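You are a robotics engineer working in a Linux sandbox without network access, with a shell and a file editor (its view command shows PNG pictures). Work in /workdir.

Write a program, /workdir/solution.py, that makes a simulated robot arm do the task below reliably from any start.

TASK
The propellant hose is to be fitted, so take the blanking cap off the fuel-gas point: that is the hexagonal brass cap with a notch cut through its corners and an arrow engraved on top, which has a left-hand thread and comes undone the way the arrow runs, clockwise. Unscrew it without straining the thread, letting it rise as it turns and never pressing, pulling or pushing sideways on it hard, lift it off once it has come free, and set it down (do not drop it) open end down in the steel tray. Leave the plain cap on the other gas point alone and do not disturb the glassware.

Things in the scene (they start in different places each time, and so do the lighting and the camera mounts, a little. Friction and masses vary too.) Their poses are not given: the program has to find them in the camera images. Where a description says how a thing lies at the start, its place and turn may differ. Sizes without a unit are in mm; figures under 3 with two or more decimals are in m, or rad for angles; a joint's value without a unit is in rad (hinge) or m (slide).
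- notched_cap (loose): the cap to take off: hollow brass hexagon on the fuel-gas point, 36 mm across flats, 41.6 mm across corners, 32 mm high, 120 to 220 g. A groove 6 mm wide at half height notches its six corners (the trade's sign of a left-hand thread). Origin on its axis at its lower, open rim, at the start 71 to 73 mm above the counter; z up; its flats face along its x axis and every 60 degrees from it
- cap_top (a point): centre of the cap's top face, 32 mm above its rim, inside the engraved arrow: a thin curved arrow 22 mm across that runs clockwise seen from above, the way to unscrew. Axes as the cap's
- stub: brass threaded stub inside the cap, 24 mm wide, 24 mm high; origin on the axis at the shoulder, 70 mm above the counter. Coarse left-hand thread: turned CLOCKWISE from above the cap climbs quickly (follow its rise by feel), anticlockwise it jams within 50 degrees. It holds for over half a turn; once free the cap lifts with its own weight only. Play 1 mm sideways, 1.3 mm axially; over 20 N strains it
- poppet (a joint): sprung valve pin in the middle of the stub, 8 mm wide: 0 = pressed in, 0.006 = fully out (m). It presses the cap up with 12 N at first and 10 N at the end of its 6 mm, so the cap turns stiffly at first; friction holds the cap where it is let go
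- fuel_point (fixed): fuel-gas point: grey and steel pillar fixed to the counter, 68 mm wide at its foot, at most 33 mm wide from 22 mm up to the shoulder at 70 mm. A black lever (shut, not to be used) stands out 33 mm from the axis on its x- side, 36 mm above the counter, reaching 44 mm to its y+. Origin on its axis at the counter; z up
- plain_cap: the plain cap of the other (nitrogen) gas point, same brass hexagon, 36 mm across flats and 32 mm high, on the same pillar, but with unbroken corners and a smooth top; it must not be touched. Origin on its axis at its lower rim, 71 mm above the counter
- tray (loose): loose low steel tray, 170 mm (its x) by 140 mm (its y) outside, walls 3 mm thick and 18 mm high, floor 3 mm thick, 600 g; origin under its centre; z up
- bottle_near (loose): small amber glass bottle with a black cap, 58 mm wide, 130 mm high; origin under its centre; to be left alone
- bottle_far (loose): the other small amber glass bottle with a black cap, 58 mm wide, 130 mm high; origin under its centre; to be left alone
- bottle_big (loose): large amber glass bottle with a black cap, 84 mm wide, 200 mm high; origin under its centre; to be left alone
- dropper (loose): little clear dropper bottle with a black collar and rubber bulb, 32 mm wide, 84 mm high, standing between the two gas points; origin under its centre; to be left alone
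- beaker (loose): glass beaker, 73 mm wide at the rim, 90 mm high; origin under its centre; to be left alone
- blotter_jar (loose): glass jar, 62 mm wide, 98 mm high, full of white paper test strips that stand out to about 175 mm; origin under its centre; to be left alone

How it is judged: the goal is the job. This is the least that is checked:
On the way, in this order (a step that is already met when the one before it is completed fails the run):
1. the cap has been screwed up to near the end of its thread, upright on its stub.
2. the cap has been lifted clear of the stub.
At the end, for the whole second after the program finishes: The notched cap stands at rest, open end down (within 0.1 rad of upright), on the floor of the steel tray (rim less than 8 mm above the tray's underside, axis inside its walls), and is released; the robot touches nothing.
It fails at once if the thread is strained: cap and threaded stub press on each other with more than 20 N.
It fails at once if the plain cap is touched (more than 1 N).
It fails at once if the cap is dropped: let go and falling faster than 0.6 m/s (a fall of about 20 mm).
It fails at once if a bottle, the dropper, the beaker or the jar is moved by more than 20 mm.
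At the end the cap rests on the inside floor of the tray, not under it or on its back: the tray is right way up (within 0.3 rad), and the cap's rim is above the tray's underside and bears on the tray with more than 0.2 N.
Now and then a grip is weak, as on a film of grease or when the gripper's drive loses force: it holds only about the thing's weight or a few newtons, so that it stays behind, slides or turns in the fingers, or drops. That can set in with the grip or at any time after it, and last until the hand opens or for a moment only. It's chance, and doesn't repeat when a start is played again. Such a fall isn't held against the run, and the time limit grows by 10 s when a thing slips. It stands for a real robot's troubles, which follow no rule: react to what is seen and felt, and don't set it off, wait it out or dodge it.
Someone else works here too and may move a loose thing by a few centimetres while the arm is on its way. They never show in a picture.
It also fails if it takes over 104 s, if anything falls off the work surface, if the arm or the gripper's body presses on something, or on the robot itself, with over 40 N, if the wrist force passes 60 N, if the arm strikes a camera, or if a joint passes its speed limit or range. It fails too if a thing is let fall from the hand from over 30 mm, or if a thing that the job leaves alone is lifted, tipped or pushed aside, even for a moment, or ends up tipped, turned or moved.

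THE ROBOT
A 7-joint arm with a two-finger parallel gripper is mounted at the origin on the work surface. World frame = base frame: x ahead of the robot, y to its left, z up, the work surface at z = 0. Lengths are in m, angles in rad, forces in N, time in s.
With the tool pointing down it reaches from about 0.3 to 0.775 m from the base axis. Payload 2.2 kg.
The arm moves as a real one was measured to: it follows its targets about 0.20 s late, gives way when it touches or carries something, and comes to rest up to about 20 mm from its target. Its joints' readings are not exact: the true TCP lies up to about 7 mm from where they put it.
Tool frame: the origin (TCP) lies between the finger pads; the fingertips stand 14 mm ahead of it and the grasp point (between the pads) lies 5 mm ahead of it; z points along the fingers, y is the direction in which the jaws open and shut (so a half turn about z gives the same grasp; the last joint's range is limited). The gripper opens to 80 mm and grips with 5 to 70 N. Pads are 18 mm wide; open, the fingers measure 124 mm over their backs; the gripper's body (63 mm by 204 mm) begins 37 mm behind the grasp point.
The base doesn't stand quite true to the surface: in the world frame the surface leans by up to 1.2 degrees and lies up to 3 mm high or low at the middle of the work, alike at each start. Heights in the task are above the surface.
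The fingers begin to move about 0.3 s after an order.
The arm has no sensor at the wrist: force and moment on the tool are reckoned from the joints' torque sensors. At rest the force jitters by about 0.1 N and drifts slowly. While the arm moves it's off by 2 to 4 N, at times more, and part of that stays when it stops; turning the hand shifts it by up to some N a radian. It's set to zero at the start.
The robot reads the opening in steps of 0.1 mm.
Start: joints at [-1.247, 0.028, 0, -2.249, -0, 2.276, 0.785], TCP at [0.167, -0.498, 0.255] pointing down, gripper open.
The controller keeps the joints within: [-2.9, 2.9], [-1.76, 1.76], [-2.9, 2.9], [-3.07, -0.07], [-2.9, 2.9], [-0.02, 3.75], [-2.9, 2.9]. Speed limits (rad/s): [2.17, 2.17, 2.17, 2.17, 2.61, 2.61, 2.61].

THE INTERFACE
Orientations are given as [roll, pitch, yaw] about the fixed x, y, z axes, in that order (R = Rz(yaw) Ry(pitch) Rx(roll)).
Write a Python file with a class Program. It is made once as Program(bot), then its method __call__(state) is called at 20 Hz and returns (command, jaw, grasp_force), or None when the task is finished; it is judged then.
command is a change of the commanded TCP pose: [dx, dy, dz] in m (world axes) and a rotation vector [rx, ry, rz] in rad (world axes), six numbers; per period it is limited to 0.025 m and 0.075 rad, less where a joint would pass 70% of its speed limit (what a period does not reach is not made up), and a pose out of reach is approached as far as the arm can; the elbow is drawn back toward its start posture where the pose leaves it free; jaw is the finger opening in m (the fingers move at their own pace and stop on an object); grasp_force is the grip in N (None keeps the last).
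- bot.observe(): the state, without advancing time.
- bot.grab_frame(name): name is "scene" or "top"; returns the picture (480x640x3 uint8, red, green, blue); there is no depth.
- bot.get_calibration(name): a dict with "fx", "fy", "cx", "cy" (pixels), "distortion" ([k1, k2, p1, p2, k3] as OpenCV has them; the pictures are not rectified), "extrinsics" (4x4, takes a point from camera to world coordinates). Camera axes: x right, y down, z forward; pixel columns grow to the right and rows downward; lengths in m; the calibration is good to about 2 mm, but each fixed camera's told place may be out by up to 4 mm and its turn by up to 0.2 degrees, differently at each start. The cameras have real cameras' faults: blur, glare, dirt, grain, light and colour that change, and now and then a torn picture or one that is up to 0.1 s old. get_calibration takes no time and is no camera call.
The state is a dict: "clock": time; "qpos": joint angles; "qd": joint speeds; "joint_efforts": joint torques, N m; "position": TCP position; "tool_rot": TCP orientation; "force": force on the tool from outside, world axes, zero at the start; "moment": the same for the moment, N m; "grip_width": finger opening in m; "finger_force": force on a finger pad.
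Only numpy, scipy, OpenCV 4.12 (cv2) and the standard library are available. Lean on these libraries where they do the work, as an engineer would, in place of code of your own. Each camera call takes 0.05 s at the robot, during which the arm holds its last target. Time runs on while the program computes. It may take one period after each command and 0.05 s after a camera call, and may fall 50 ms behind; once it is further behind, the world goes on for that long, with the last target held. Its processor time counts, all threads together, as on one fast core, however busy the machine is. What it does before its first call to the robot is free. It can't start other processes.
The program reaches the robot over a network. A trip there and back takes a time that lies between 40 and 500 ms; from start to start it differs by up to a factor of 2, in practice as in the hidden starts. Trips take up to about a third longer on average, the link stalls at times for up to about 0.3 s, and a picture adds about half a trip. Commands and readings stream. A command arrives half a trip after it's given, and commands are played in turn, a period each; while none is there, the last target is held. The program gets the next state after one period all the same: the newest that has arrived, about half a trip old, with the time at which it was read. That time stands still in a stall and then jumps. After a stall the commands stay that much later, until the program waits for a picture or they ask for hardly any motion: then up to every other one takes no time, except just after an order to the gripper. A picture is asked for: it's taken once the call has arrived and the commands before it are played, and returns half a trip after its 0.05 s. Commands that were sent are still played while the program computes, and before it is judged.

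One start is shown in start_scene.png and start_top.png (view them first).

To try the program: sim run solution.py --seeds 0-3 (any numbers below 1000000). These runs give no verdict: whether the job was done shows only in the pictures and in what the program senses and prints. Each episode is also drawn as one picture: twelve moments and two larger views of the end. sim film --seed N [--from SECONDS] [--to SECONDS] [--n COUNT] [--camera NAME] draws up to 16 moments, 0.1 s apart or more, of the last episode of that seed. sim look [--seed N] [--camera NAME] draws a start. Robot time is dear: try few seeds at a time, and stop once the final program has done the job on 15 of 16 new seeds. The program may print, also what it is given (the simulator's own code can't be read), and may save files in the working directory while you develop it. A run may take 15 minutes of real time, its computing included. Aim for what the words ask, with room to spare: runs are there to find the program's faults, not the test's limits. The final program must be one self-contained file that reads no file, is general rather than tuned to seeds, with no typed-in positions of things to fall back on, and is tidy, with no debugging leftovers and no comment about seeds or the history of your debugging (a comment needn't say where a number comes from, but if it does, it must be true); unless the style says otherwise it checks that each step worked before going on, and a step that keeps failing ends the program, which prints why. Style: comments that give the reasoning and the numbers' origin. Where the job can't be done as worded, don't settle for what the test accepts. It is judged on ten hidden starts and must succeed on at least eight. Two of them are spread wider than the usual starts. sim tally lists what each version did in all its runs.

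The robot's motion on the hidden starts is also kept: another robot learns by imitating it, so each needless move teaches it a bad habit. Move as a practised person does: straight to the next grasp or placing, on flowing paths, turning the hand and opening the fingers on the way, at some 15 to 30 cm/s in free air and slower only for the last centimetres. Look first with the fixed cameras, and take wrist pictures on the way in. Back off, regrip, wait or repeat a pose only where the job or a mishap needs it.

View /workdir/start_scene.png

View /workdir/start_top.png

```bash
cd /workdir; ls -la; sim --help; sim run --help; sim look --help; sim film --help; nproc; python3 -V
```

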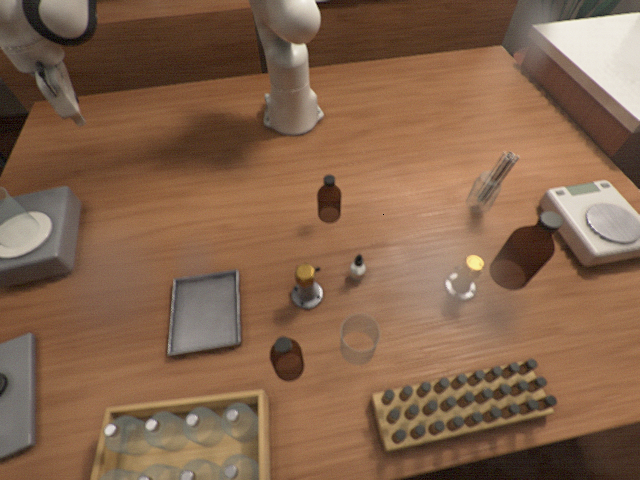

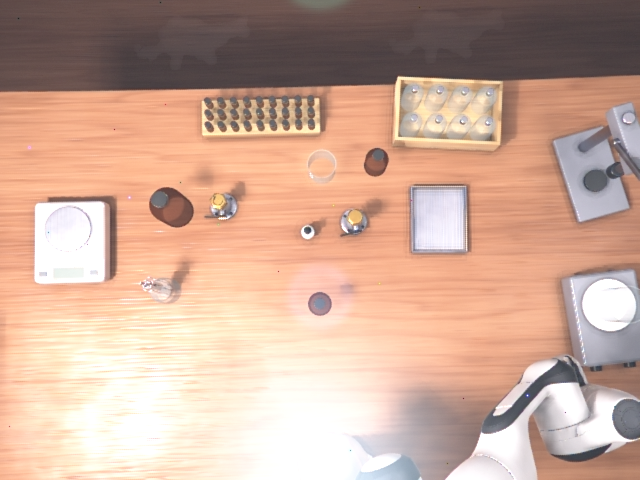

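```text
total 868
drwxr-xr-x  3 agent agent   4096 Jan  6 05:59 .
drwxr-xr-x 23 root  root    4096 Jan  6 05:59 ..
drwxr-xr-x  2 agent agent   4096 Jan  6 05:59 pics
-rw-r--r--  1 agent agent 532896 Jan  1  1970 start_scene.png
-rw-r--r--  1 agent agent 339381 Jan  1  1970 start_top.png
usage: sim [-h] {run,look,film,tally} ...

positional arguments:
  {run,look,film,tally}

options:
  -h, --help            show this help message and exit
usage: sim run [-h] [--seeds SEEDS] [--film] program

positional arguments:
  program

options:
  -h, --help     show this help message and exit
  --seeds SEEDS
  --film
usage: sim look [-h] [--seed SEED] [--camera CAMERA]

options:
  -h, --help       show this help message and exit
  --seed SEED
  --camera CAMERA
usage: sim film [-h] [--seed SEED] [--from START] [--to STOP] [--n N]
                [--camera CAMERA]

options:
  -h, --help       show this help message and exit
  --seed SEED
  --from START
  --to STOP
  --n N
  --camera CAMERA
4
Python 3.13.15
```

```bash
cd /workdir; for s in 0 1 2 3 4 5; do sim look --seed $s; done; ls -la pics; python3 -c "import cv2,scipy,numpy;print(cv2.__version__,scipy.__version__,numpy.__version__)"; python3 -c "import matplotlib"; sim tally
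```

```text
picture: /workdir/pics/look_1.png
picture: /workdir/pics/look_2.png
picture: /workdir/pics/look_3.png
picture: /workdir/pics/look_4.png
picture: /workdir/pics/look_5.png
picture: /workdir/pics/look_6.png
total 3000
drwxr-xr-x 2 agent agent   4096 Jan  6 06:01 .
drwxr-xr-x 3 agent agent   4096 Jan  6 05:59 ..
-rw-r--r-- 1 agent agent 659049 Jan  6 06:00 look_1.png
-rw-r--r-- 1 agent agent 432383 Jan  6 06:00 look_2.png
-rw-r--r-- 1 agent agent 425361 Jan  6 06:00 look_3.png
-rw-r--r-- 1 agent agent 423147 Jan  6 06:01 look_4.png
-rw-r--r-- 1 agent agent 428472 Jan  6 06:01 look_5.png
-rw-r--r-- 1 agent agent 686249 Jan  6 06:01 look_6.png
4.12.0 1.16.1 2.3.5
no runs yet
Traceback (most recent call last):
  File "<string>", line 1, in <module>
    import matplotlib
ModuleNotFoundError: No module named 'matplotlib'
```

```bash
cd /workdir; python3 -c "
import cv2,numpy as np
im=[cv2.imread(f'pics/look_{i}.png') for i in range(1,7)]
print([i.shape for i in im])
cv2.imwrite('m.png',np.vstack([np.hstack(im[i:i+2]) for i in (0,2,4)]))
"
```

View /workdir/m.png

```text
[(480, 640, 3), (480, 640, 3), (480, 640, 3), (480, 640, 3), (480, 640, 3), (480, 640, 3)]
```

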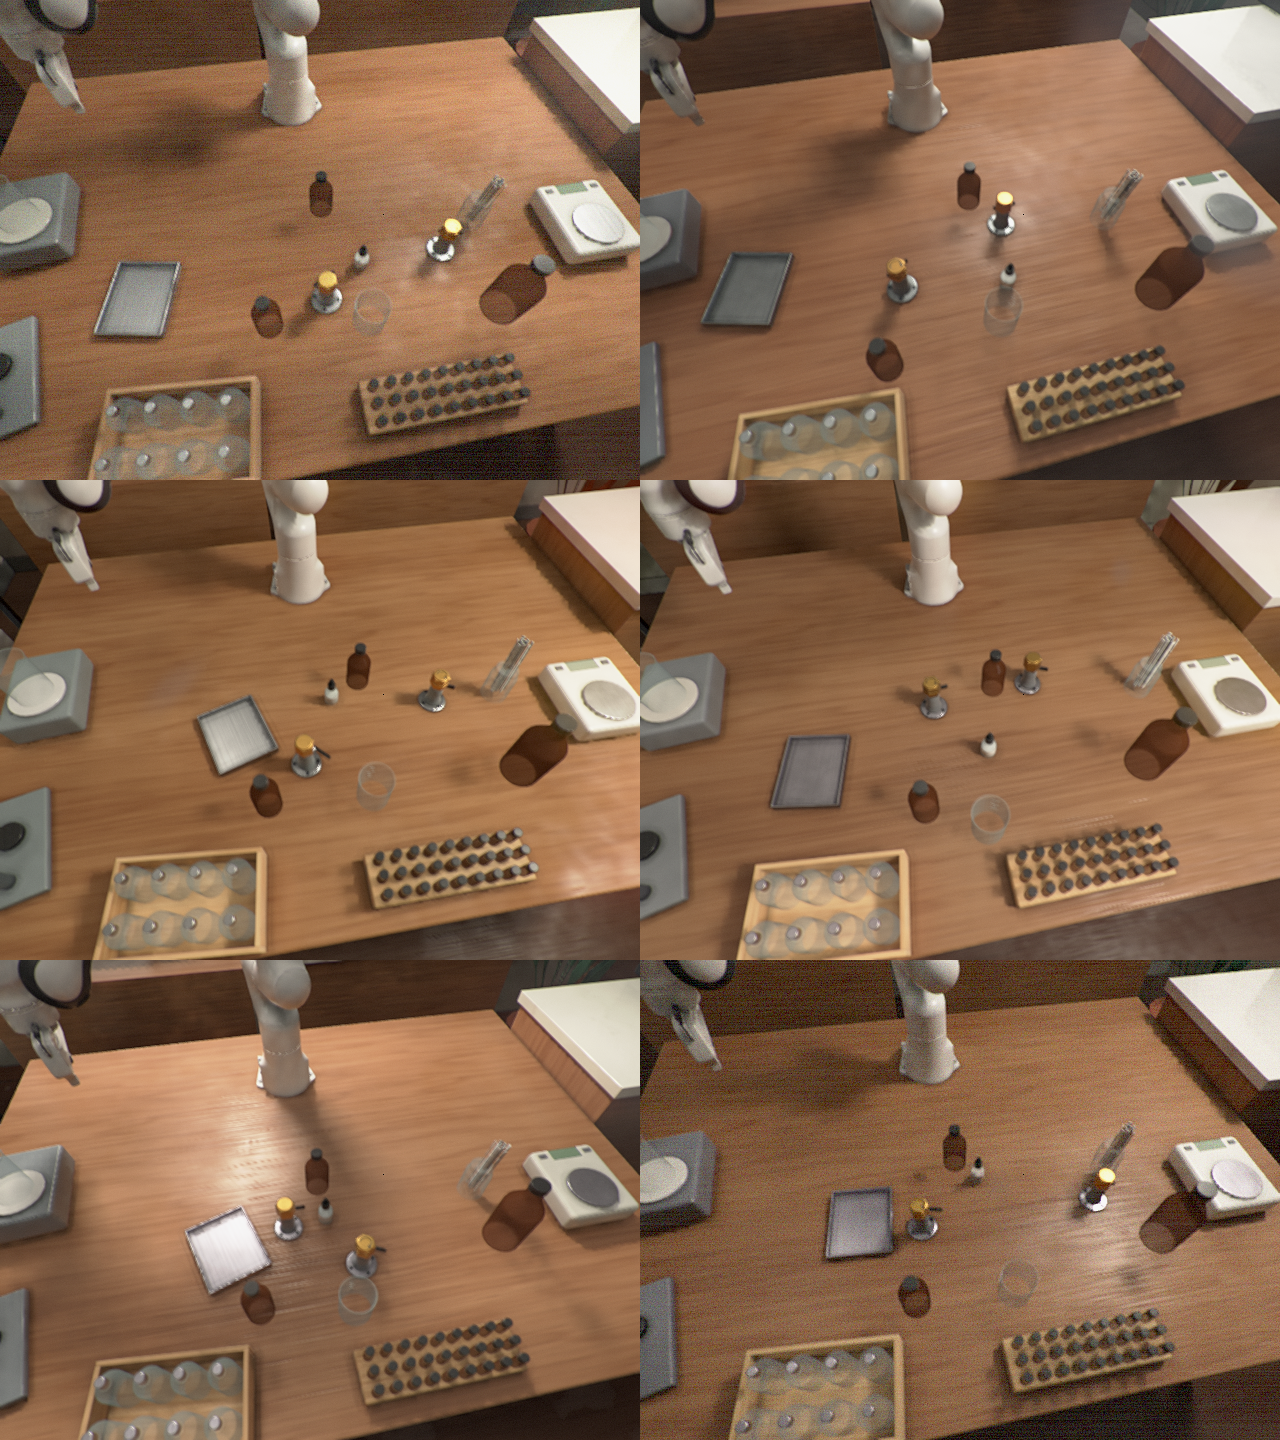

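```bash
cd /workdir; mkdir -p data; cat > cap.py <<'E'
import numpy as np, pickle, os, time
class Program:
    def __init__(s,bot):
        s.bot=bot
        d={'cal':{n:bot.get_calibration(n) for n in('scene','top')},'scene':[],'top':[],'t':[]}
        d['st']=bot.observe()
        for i in range(6):
            for n in('scene','top'):
                d[n].append(bot.grab_frame(n)); d['t'].append(bot.observe()['clock'])
        k=len(os.listdir('/workdir/data'))
        pickle.dump(d,open('/workdir/data/c_%d_%d.pkl'%(time.time()*1000,os.getpid()),'wb'))
        print(d['t']); print(d['cal']); print(d['st'])
    def __call__(s,st): return None
E
time sim run cap.py --seeds 0-1; ls data
```

```text
seed 0: ran (3.78 s)
  peaks (forces smoothed over 0.04 s; joint_speed as a share of its limit): {'wrist_N': 0.04, 'joint_speed': 0.0}
  printed:
    [0.1583, 0.375, 0.5917, 0.7833, 1.0, 1.2, 1.4167, 1.6167, 1.825, 2.025, 2.225, 2.4333]
    {'scene': {'fx': 366.73, 'fy': 366.79, 'cx': 320.78, 'cy': 231.74, 'distortion': array([-3.283e-02,  3.659e-02, -2.300e-04,  3.000e-05, -1.260e-02]), 'extrinsics': array([[ 0.1742418 ,  0.82282897, -0.540918  ,  0.9497289 ],
           [ 0.98465551, -0.1509805 ,  0.08751236, -0.06673252],
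           [-0.00966036, -0.5478662 , -0.8365102 ,  0.7568058 ],
           [ 0.        ,  0.        ,  0.        ,  1.        ]])}, 'top': {'fx': 707.3, 'fy': 707.3, 'cx': 329.0, 'cy': 248.4, 'distortion': array([0.0956, 0.    , 0.    , 0.    , 0.    ]), 'extrinsics': array([[-0.00590762, -0.99588952,  0.09038345,  0.3672162 ],
           [-0.9998827 ,  0.00460559, -0.0146074 ,  0.0156897 ],
           [ 0.01413109, -0.09045914, -0.99579991,  1.78724821],
           [ 0.        ,  0.        ,  0.        ,  1.        ]])}}
    {'clock': 0.0, 'qpos': array([-1.24711753e+00,  2.97788123e-02,  1.33374524e-04, -2.25396474e+00,
           -1.77790503e-08,  2.27598004e+00,  7.85432899e-01]), 'qd': array([-0.00167232, -0.0008971 , -0.00130574, -0.00061636,  0.00057495,
            0.00187389,  0.00040205]), 'joint_efforts': array([  0.16964262, -30.23426632,   0.23789158,  21.72016215,
             0.46610087,   2.54037218,   0.03440752]), 'position': array([ 0.16631632, -0.49554031,  0.25137127]), 'tool_rot': array([-3.14158897,  0.00776352, -1.24702006]), 'force': array([0., 0., 0.]), 'moment': array([-0.00206708, -0.00133706, -0.00310921]), 'finger_force': 0.0, 'grip_width': 0.080512}
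seed 1: ran (3.75 s)
  peaks (forces smoothed over 0.04 s; joint_speed as a share of its limit): {'wrist_N': 0.04, 'joint_speed': 0.0}
  printed:
    [0.1417, 0.3583, 0.5667, 0.7583, 0.9583, 1.1583, 1.3583, 1.5667, 1.7833, 1.9917, 2.1917, 2.4]
    {'scene': {'fx': 366.73, 'fy': 366.79, 'cx': 320.78, 'cy': 231.74, 'distortion': array([-3.283e-02,  3.659e-02, -2.300e-04,  3.000e-05, -1.260e-02]), 'extrinsics': array([[ 0.2385489 ,  0.79386609, -0.55934878,  0.95157194],
           [ 0.97110265, -0.19936118,  0.13120506, -0.08920949],
           [-0.00735319, -0.5744839 , -0.81848285,  0.72063555],
           [ 0.        ,  0.        ,  0.        ,  1.        ]])}, 'top': {'fx': 707.3, 'fy': 707.3, 'cx': 329.0, 'cy': 248.4, 'distortion': array([0.0956, 0.    , 0.    , 0.    , 0.    ]), 'extrinsics': array([[-0.02016919, -0.99514771,  0.09630289,  0.35223672],
           [-0.99974296,  0.01907671, -0.0122516 ,  0.02580537],
           [ 0.01035501, -0.09652524, -0.99527667,  1.80979932],
           [ 0.        ,  0.        ,  0.        ,  1.        ]])}}
    {'clock': 0.0, 'qpos': array([-1.24709646e+00,  2.97981187e-02,  1.03995472e-04, -2.25398571e+00,
            5.93323753e-06,  2.27603576e+00,  7.85391260e-01]), 'qd': array([-0.00142744, -0.00027517,  0.00188928,  0.00083237,  0.00078516,
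            0.00060274,  0.00088182]), 'joint_efforts': array([  0.17404609, -30.20150035,   0.25364338,  21.75916638,
             0.49528839,   2.55295661,   0.03389449]), 'position': array([ 0.16631322, -0.49554307,  0.25135696]), 'tool_rot': array([-3.14158502,  0.00774807, -1.24699059]), 'force': array([0., 0., 0.]), 'moment': array([ 0.0030682 , -0.00701991,  0.00207691]), 'finger_force': 0.0, 'grip_width': 0.080512}
2 run
c_1799215330677_1252.pkl
c_1799215333869_1250.pkl

real	0m24.687s
user	0m0.089s
sys	0m0.015s
```

```bash
cd /workdir; sed -i 's/^        print.*$//; s/range(6)/range(4)/' cap.py; time sim run cap.py --seeds 2-15 | grep -v peaks; ls data
```

```text
seed 2: ran (2.9 s)
seed 3: ran (2.9 s)
seed 4: ran (3.64 s)
seed 5: ran (3.52 s)
seed 6: ran (3.09 s)
seed 7: ran (2.82 s)
seed 8: ran (3.53 s)
seed 9: ran (3.44 s)
seed 10: ran (3.11 s)
seed 11: ran (3.03 s)
seed 12: ran (3.06 s)
seed 13: ran (3.67 s)
seed 14: ran (2.84 s)
seed 15: ran (3.14 s)
14 run
c_1799215330677_1252.pkl
c_1799215333869_1250.pkl
c_1799215361651_2581.pkl
c_1799215361856_2584.pkl
c_1799215362104_2585.pkl
c_1799215362894_2583.pkl
c_1799215387691_4405.pkl
c_1799215389211_4402.pkl
c_1799215391790_4408.pkl
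c_1799215393342_4411.pkl
c_1799215412833_6023.pkl
c_1799215414261_6147.pkl
c_1799215420138_6177.pkl
c_1799215422894_6180.pkl
c_1799215436695_7665.pkl
c_1799215438537_7746.pkl

real	1m40.707s
user	0m0.082s
sys	0m0.026s
```

```bash
cd /workdir; cat > lib.py <<'E'
import pickle,glob,numpy as np,cv2
D=[pickle.load(open(f,'rb')) for f in sorted(glob.glob('/workdir/data/c_*.pkl'))]
def avg(d,n): return np.median(np.array(d[n],np.float32),0) if 0 else np.mean(np.array(d[n],np.float32),0)
def bgr(i): return np.clip(i[...,::-1],0,255).astype(np.uint8)
def proj(c,P):
    P=np.asarray(P,float); T=np.linalg.inv(c['extrinsics']); p=P@T[:3,:3].T+T[:3,3]
    x=p[...,0]/p[...,2]; y=p[...,1]/p[...,2]; k1,k2,p1,p2,k3=c['distortion']; r=x*x+y*y; f=1+r*(k1+r*(k2+r*k3))
    return np.stack([c['fx']*(x*f+2*p1*x*y+p2*(r+2*x*x))+c['cx'],c['fy']*(y*f+p1*(r+2*y*y)+2*p2*x*y)+c['cy']],-1)
def ortho(im,c,z,x0=.25,x1=.8,y0=-.55,y1=.5,r=.002):
    X,Y=np.meshgrid(np.arange(x0,x1,r),np.arange(y0,y1,r),indexing='ij')
    uv=proj(c,np.stack([X,Y,X*0+z],-1)).astype(np.float32)
    return cv2.remap(im,uv[...,0],uv[...,1],cv2.INTER_CUBIC)
def tile(L,n):
    L=list(L)
    while len(L)%n: L.append(L[0]*0)
    return np.vstack([np.hstack(L[i:i+n]) for i in range(0,len(L),n)])
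E
python3 -c "
from lib import *
cv2.imwrite('m.png',tile([bgr(ortho(avg(d,'top'),d['cal']['top'],0.1)) for d in D],3))
cv2.imwrite('m2.png',tile([bgr(ortho(avg(d,'scene'),d['cal']['scene'],0.1)) for d in D],3))
"
```

View /workdir/m.png

View /workdir/m2.png

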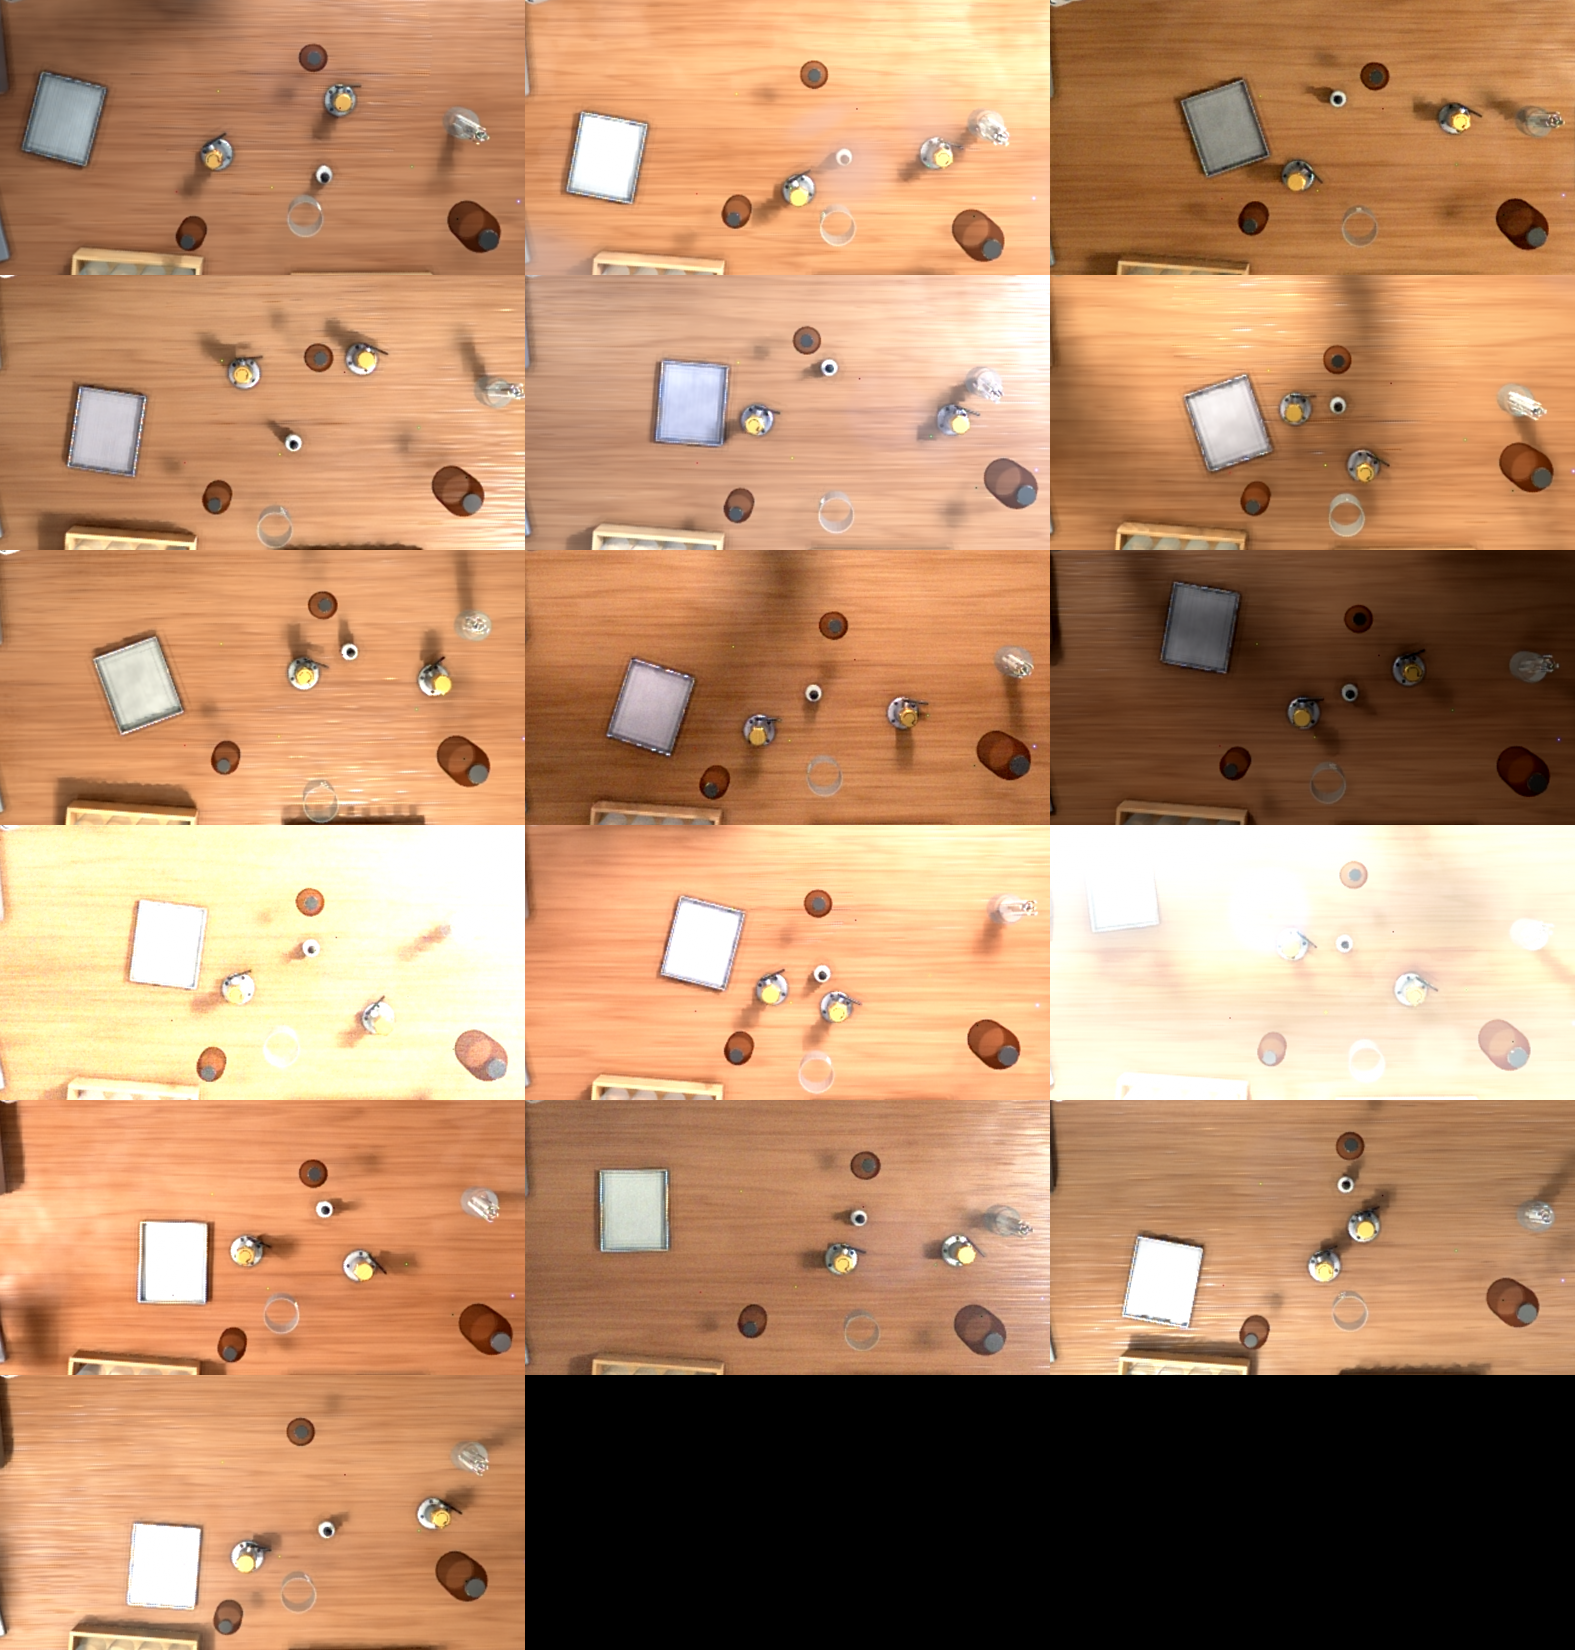

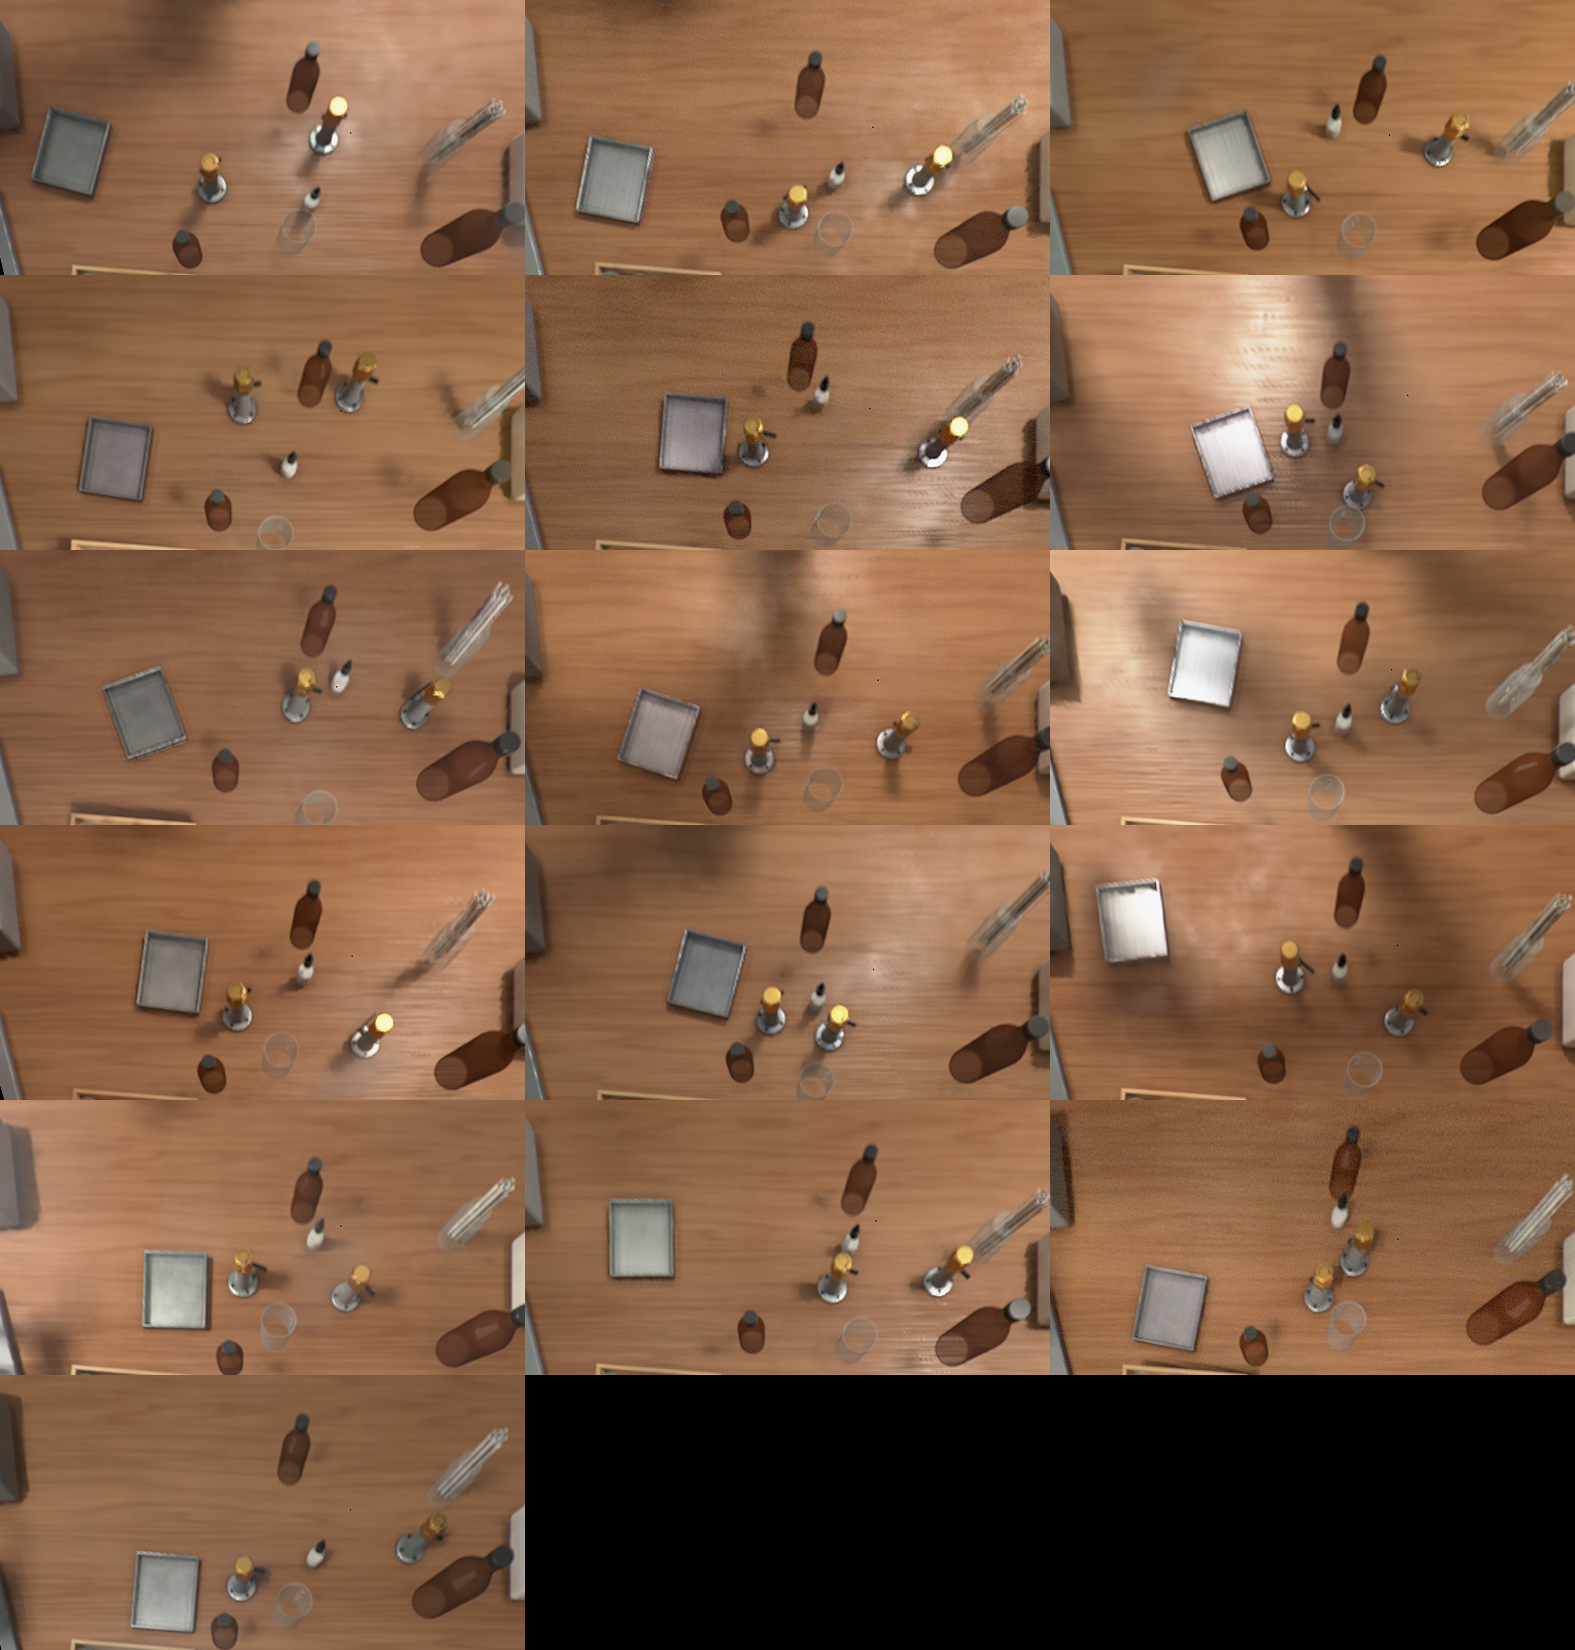

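```bash
cd /workdir; cat >> lib.py <<'E'
px=[(213,159,343,101),(799,197,943,154),(1297,178,1461,120),(242,375,366,359),(757,422,961,424),(1294,411,1364,469),(304,676,442,684),(758,735,908,715),(1302,714,1412,670),(236,993,384,1023),(771,993,838,1012),(1291,945,1415,993),(245,1254,365,1271),(842,1263,965,1253),(1324,1270,1366,1227),(246,1562,441,1518)]
C=[[(.25+(p[1+2*k]%275)*.002,-.55+(p[2*k]%525)*.002) for k in (0,1)] for p in px]
E
python3 -c "
from lib import *
L=[]
for d,c in zip(D,C):
  for n in ('top','scene'):
    for x,y in c:
      L.append(bgr(ortho(avg(d,n),d['cal'][n],0.104,x-.045,x+.0549,y-.05,y+.0499,.0005)))
cv2.imwrite('m.png',tile(L,8))
"
```

View /workdir/m.png

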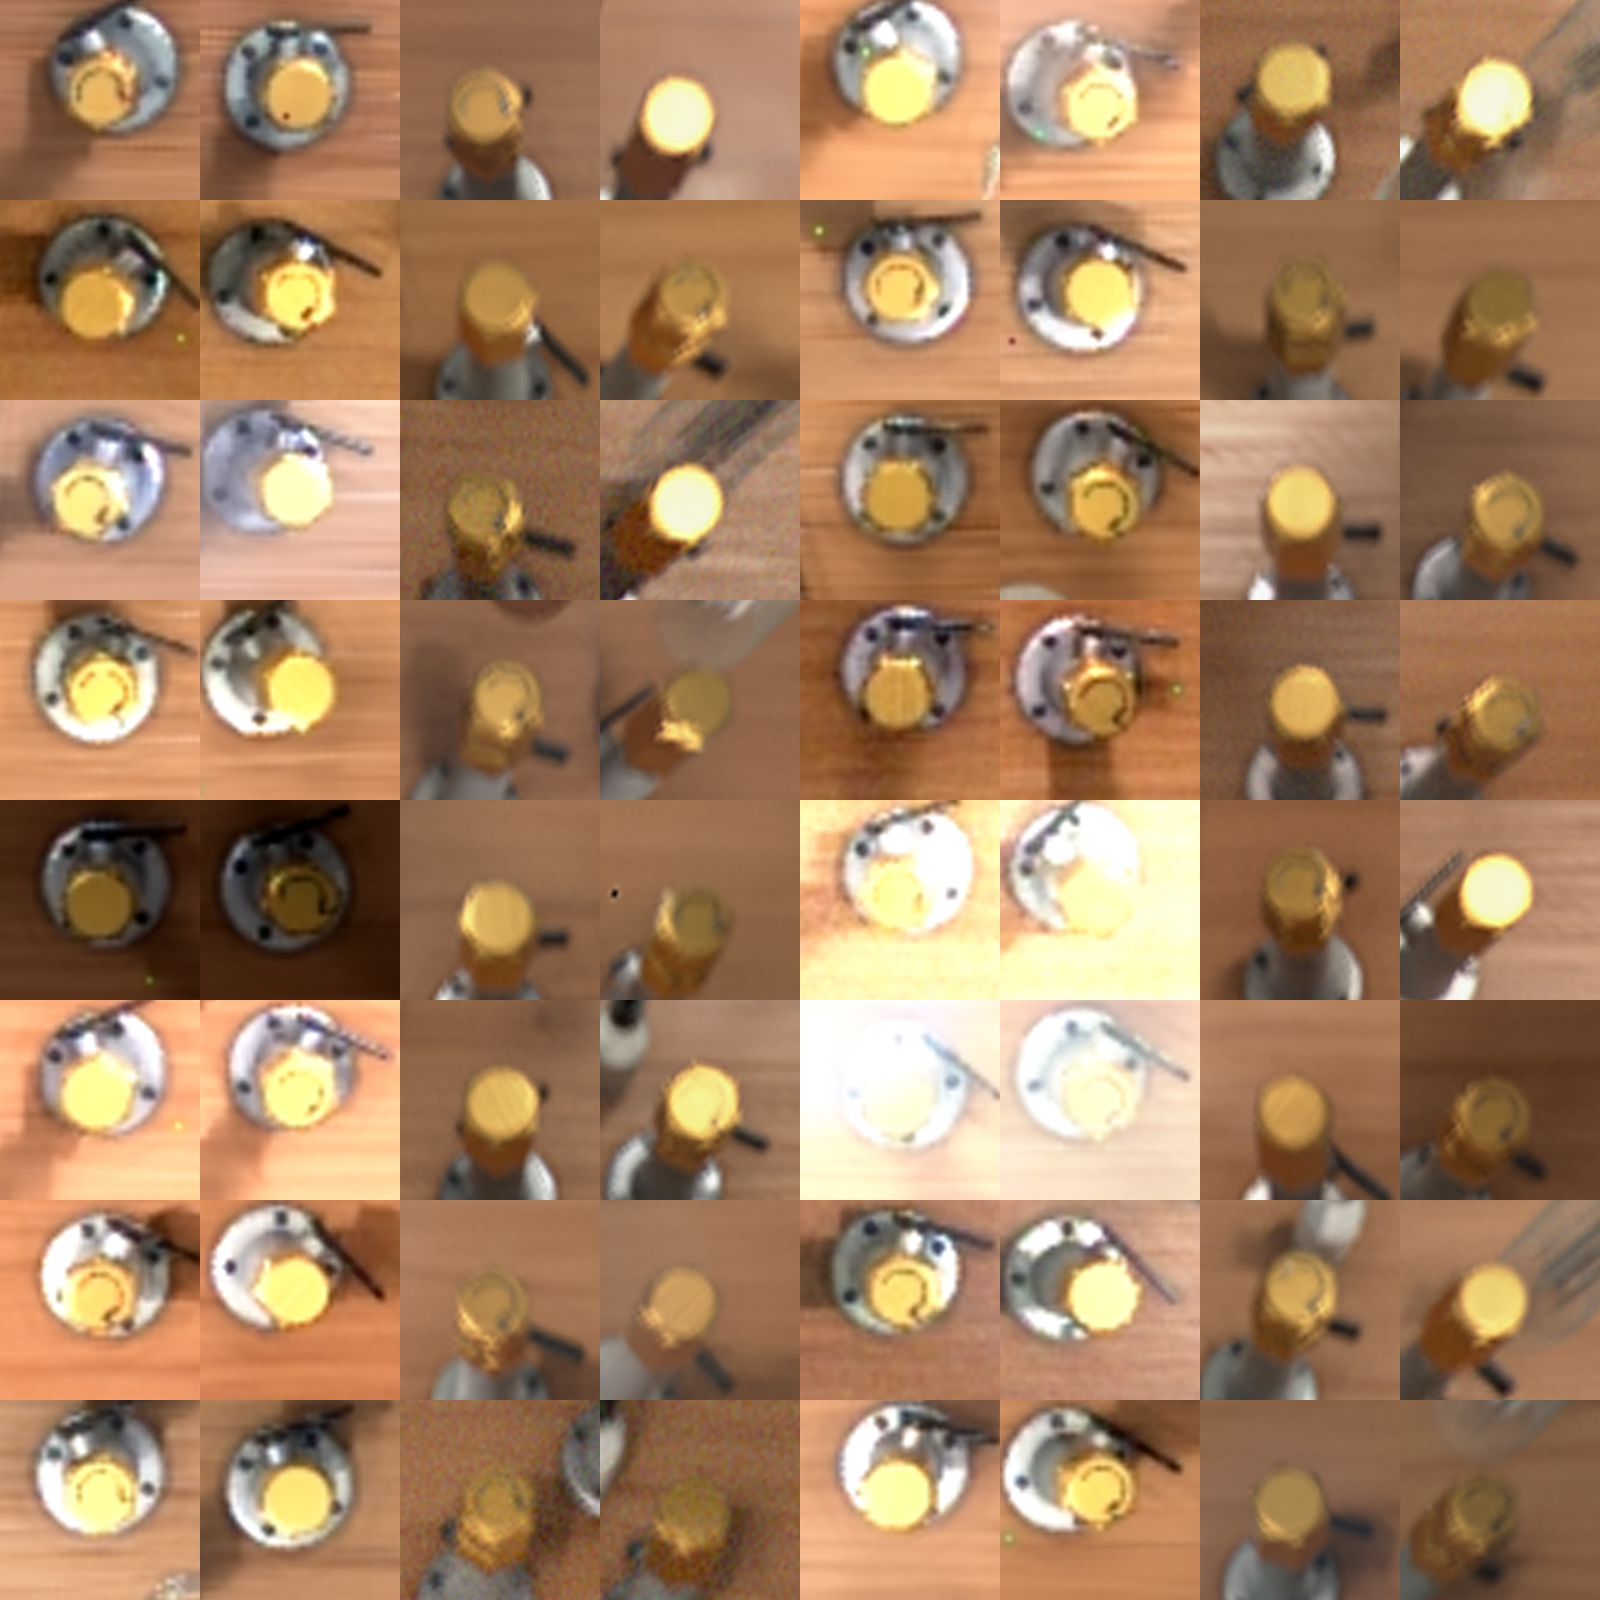

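```bash
cd /workdir; cat > t1.py <<'E'
from lib import *
def feats(im):
    L=np.log(np.maximum(im,0)+8)
    red=L[...,0]-L[...,1]; yel=L[...,1]-L[...,2]
    def bg(a):
        s=cv2.resize(a,None,fx=.25,fy=.25,interpolation=cv2.INTER_AREA)
        s=cv2.medianBlur(np.clip(s*100+100,0,255).astype(np.uint8),25).astype(np.float32)
        return (cv2.resize(s,a.shape[::-1])-100)/100
    r0,y0=bg(red),bg(yel)
    brass=(yel-y0)-1.5*(red-r0)
    grey=1-(red+yel)/np.maximum(r0+y0,.15)
    return brass,grey
def disc(a,r,r0=0):
    n=int(r/.002)+1; y,x=np.mgrid[-n:n+1,-n:n+1]*.002; d=np.hypot(x,y); k=((d<=r)&(d>=r0)).astype(np.float32); return cv2.filter2D(a,-1,k/k.sum())
L=[]
for d in D:
  for n in('scene','top'):
    c=d['cal'][n]; b,g=feats(avg(d,n))
    L.append(np.dstack([np.clip(ortho(g,c,.0),0,1),np.clip(ortho(b,c,.1)*1.5,0,1),np.clip(ortho(b,c,.1)*1.5,0,1)])*255)
cv2.imwrite('m.png',tile(L,4).astype(np.uint8))
# frame-to-frame
for d in D[:16]:
  print([ (np.round(f.mean()),np.round(cv2.phaseCorrelate(d[n][0][...,1].astype(np.float32),f[...,1].astype(np.float32))[0],1).tolist()) for n in('scene','top') for f in d[n][1:4]].__repr__().replace('np.float64',''))
E
python3 t1.py
```

View /workdir/m.png

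```text
[((104.0), [-0.0, -0.0]), ((109.0), [-0.0, -0.0]), ((108.0), [-0.0, -0.0]), ((113.0), [0.0, 0.0]), ((113.0), [0.0, -0.0]), ((113.0), [0.0, 0.0])]
[((106.0), [-0.0, 0.0]), ((113.0), [-0.0, -0.0]), ((109.0), [-0.0, -0.0]), ((164.0), [-0.0, -0.0]), ((164.0), [-0.0, -0.0]), ((164.0), [0.0, -0.0])]
[((106.0), [-0.0, -0.0]), ((107.0), [-0.0, 0.0]), ((106.0), [-0.0, -0.0]), ((107.0), [-0.0, 0.0]), ((107.0), [-0.0, 0.0]), ((108.0), [0.0, 0.0])]
[((109.0), [-0.0, 0.0]), ((104.0), [-0.0, -0.0]), ((111.0), [-0.0, 0.0]), ((145.0), [0.0, -0.0]), ((146.0), [0.0, -0.0]), ((146.0), [0.0, -0.0])]
[((98.0), [0.0, 0.0]), ((99.0), [-0.0, 0.0]), ((97.0), [0.0, 0.0]), ((167.0), [-0.0, -0.0]), ((167.0), [-0.0, -0.0]), ((167.0), [-0.0, -0.0])]
[((110.0), [-0.0, -0.0]), ((110.0), [0.0, 0.0]), ((109.0), [0.0, 0.0]), ((130.0), [-0.0, -0.0]), ((129.0), [0.0, -0.0]), ((131.0), [-0.0, -0.0])]
[((104.0), [0.0, -0.0]), ((103.0), [0.0, 0.0]), ((107.0), [0.0, -0.0]), ((145.0), [0.0, 0.0]), ((145.0), [0.0, 0.0]), ((144.0), [0.0, -0.0])]
[((100.0), [0.0, 0.0]), ((100.0), [-0.0, -0.0]), ((99.0), [-0.0, 0.0]), ((114.0), [-0.0, 0.0]), ((113.0), [-0.0, 0.0]), ((115.0), [-0.0, 0.0])]
[((122.0), [0.0, 0.0]), ((122.0), [-0.0, -0.0]), ((117.0), [0.0, -0.0]), ((52.0), [-0.0, -0.0]), ((50.0), [-0.0, -0.0]), ((52.0), [-0.0, -0.0])]
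[((100.0), [-0.0, -0.0]), ((103.0), [-0.0, 0.0]), ((101.0), [0.0, 0.0]), ((212.0), [-0.0, -0.0]), ((211.0), [-0.0, 0.0]), ((211.0), [-0.0, 0.0])]
[((98.0), [0.0, -0.0]), ((99.0), [0.0, -0.0]), ((101.0), [-0.0, -0.0]), ((170.0), [-0.0, -0.0]), ((170.0), [-0.0, -0.0]), ((170.0), [-0.0, -0.0])]
[((98.0), [-0.0, -0.0]), ((98.0), [0.0, -0.0]), ((96.0), [-0.0, -0.0]), ((229.0), [-0.0, 0.0]), ((234.0), [0.0, -0.0]), ((229.0), [-0.0, 0.1])]
[((113.0), [-0.0, 0.0]), ((111.0), [0.0, 0.0]), ((111.0), [-0.0, -0.0]), ((139.0), [-0.0, 0.0]), ((139.0), [-0.0, 0.0]), ((139.0), [0.0, 0.0])]
[((109.0), [-0.0, -0.0]), ((107.0), [-0.0, -0.0]), ((107.0), [-0.0, 0.0]), ((129.0), [-0.0, 0.0]), ((129.0), [-0.0, 0.0]), ((129.0), [-0.0, 0.0])]
[((107.0), [-0.0, 0.0]), ((104.0), [-0.0, 0.0]), ((109.0), [-0.0, 0.0]), ((141.0), [-0.0, -0.0]), ((134.0), [0.0, 0.0]), ((135.0), [-0.0, 0.0])]
[((99.0), [0.0, 0.0]), ((98.0), [-0.0, -0.0]), ((96.0), [-0.0, 0.0]), ((138.0), [0.0, -0.0]), ((138.0), [0.0, -0.0]), ((138.0), [-0.0, -0.0])]
```

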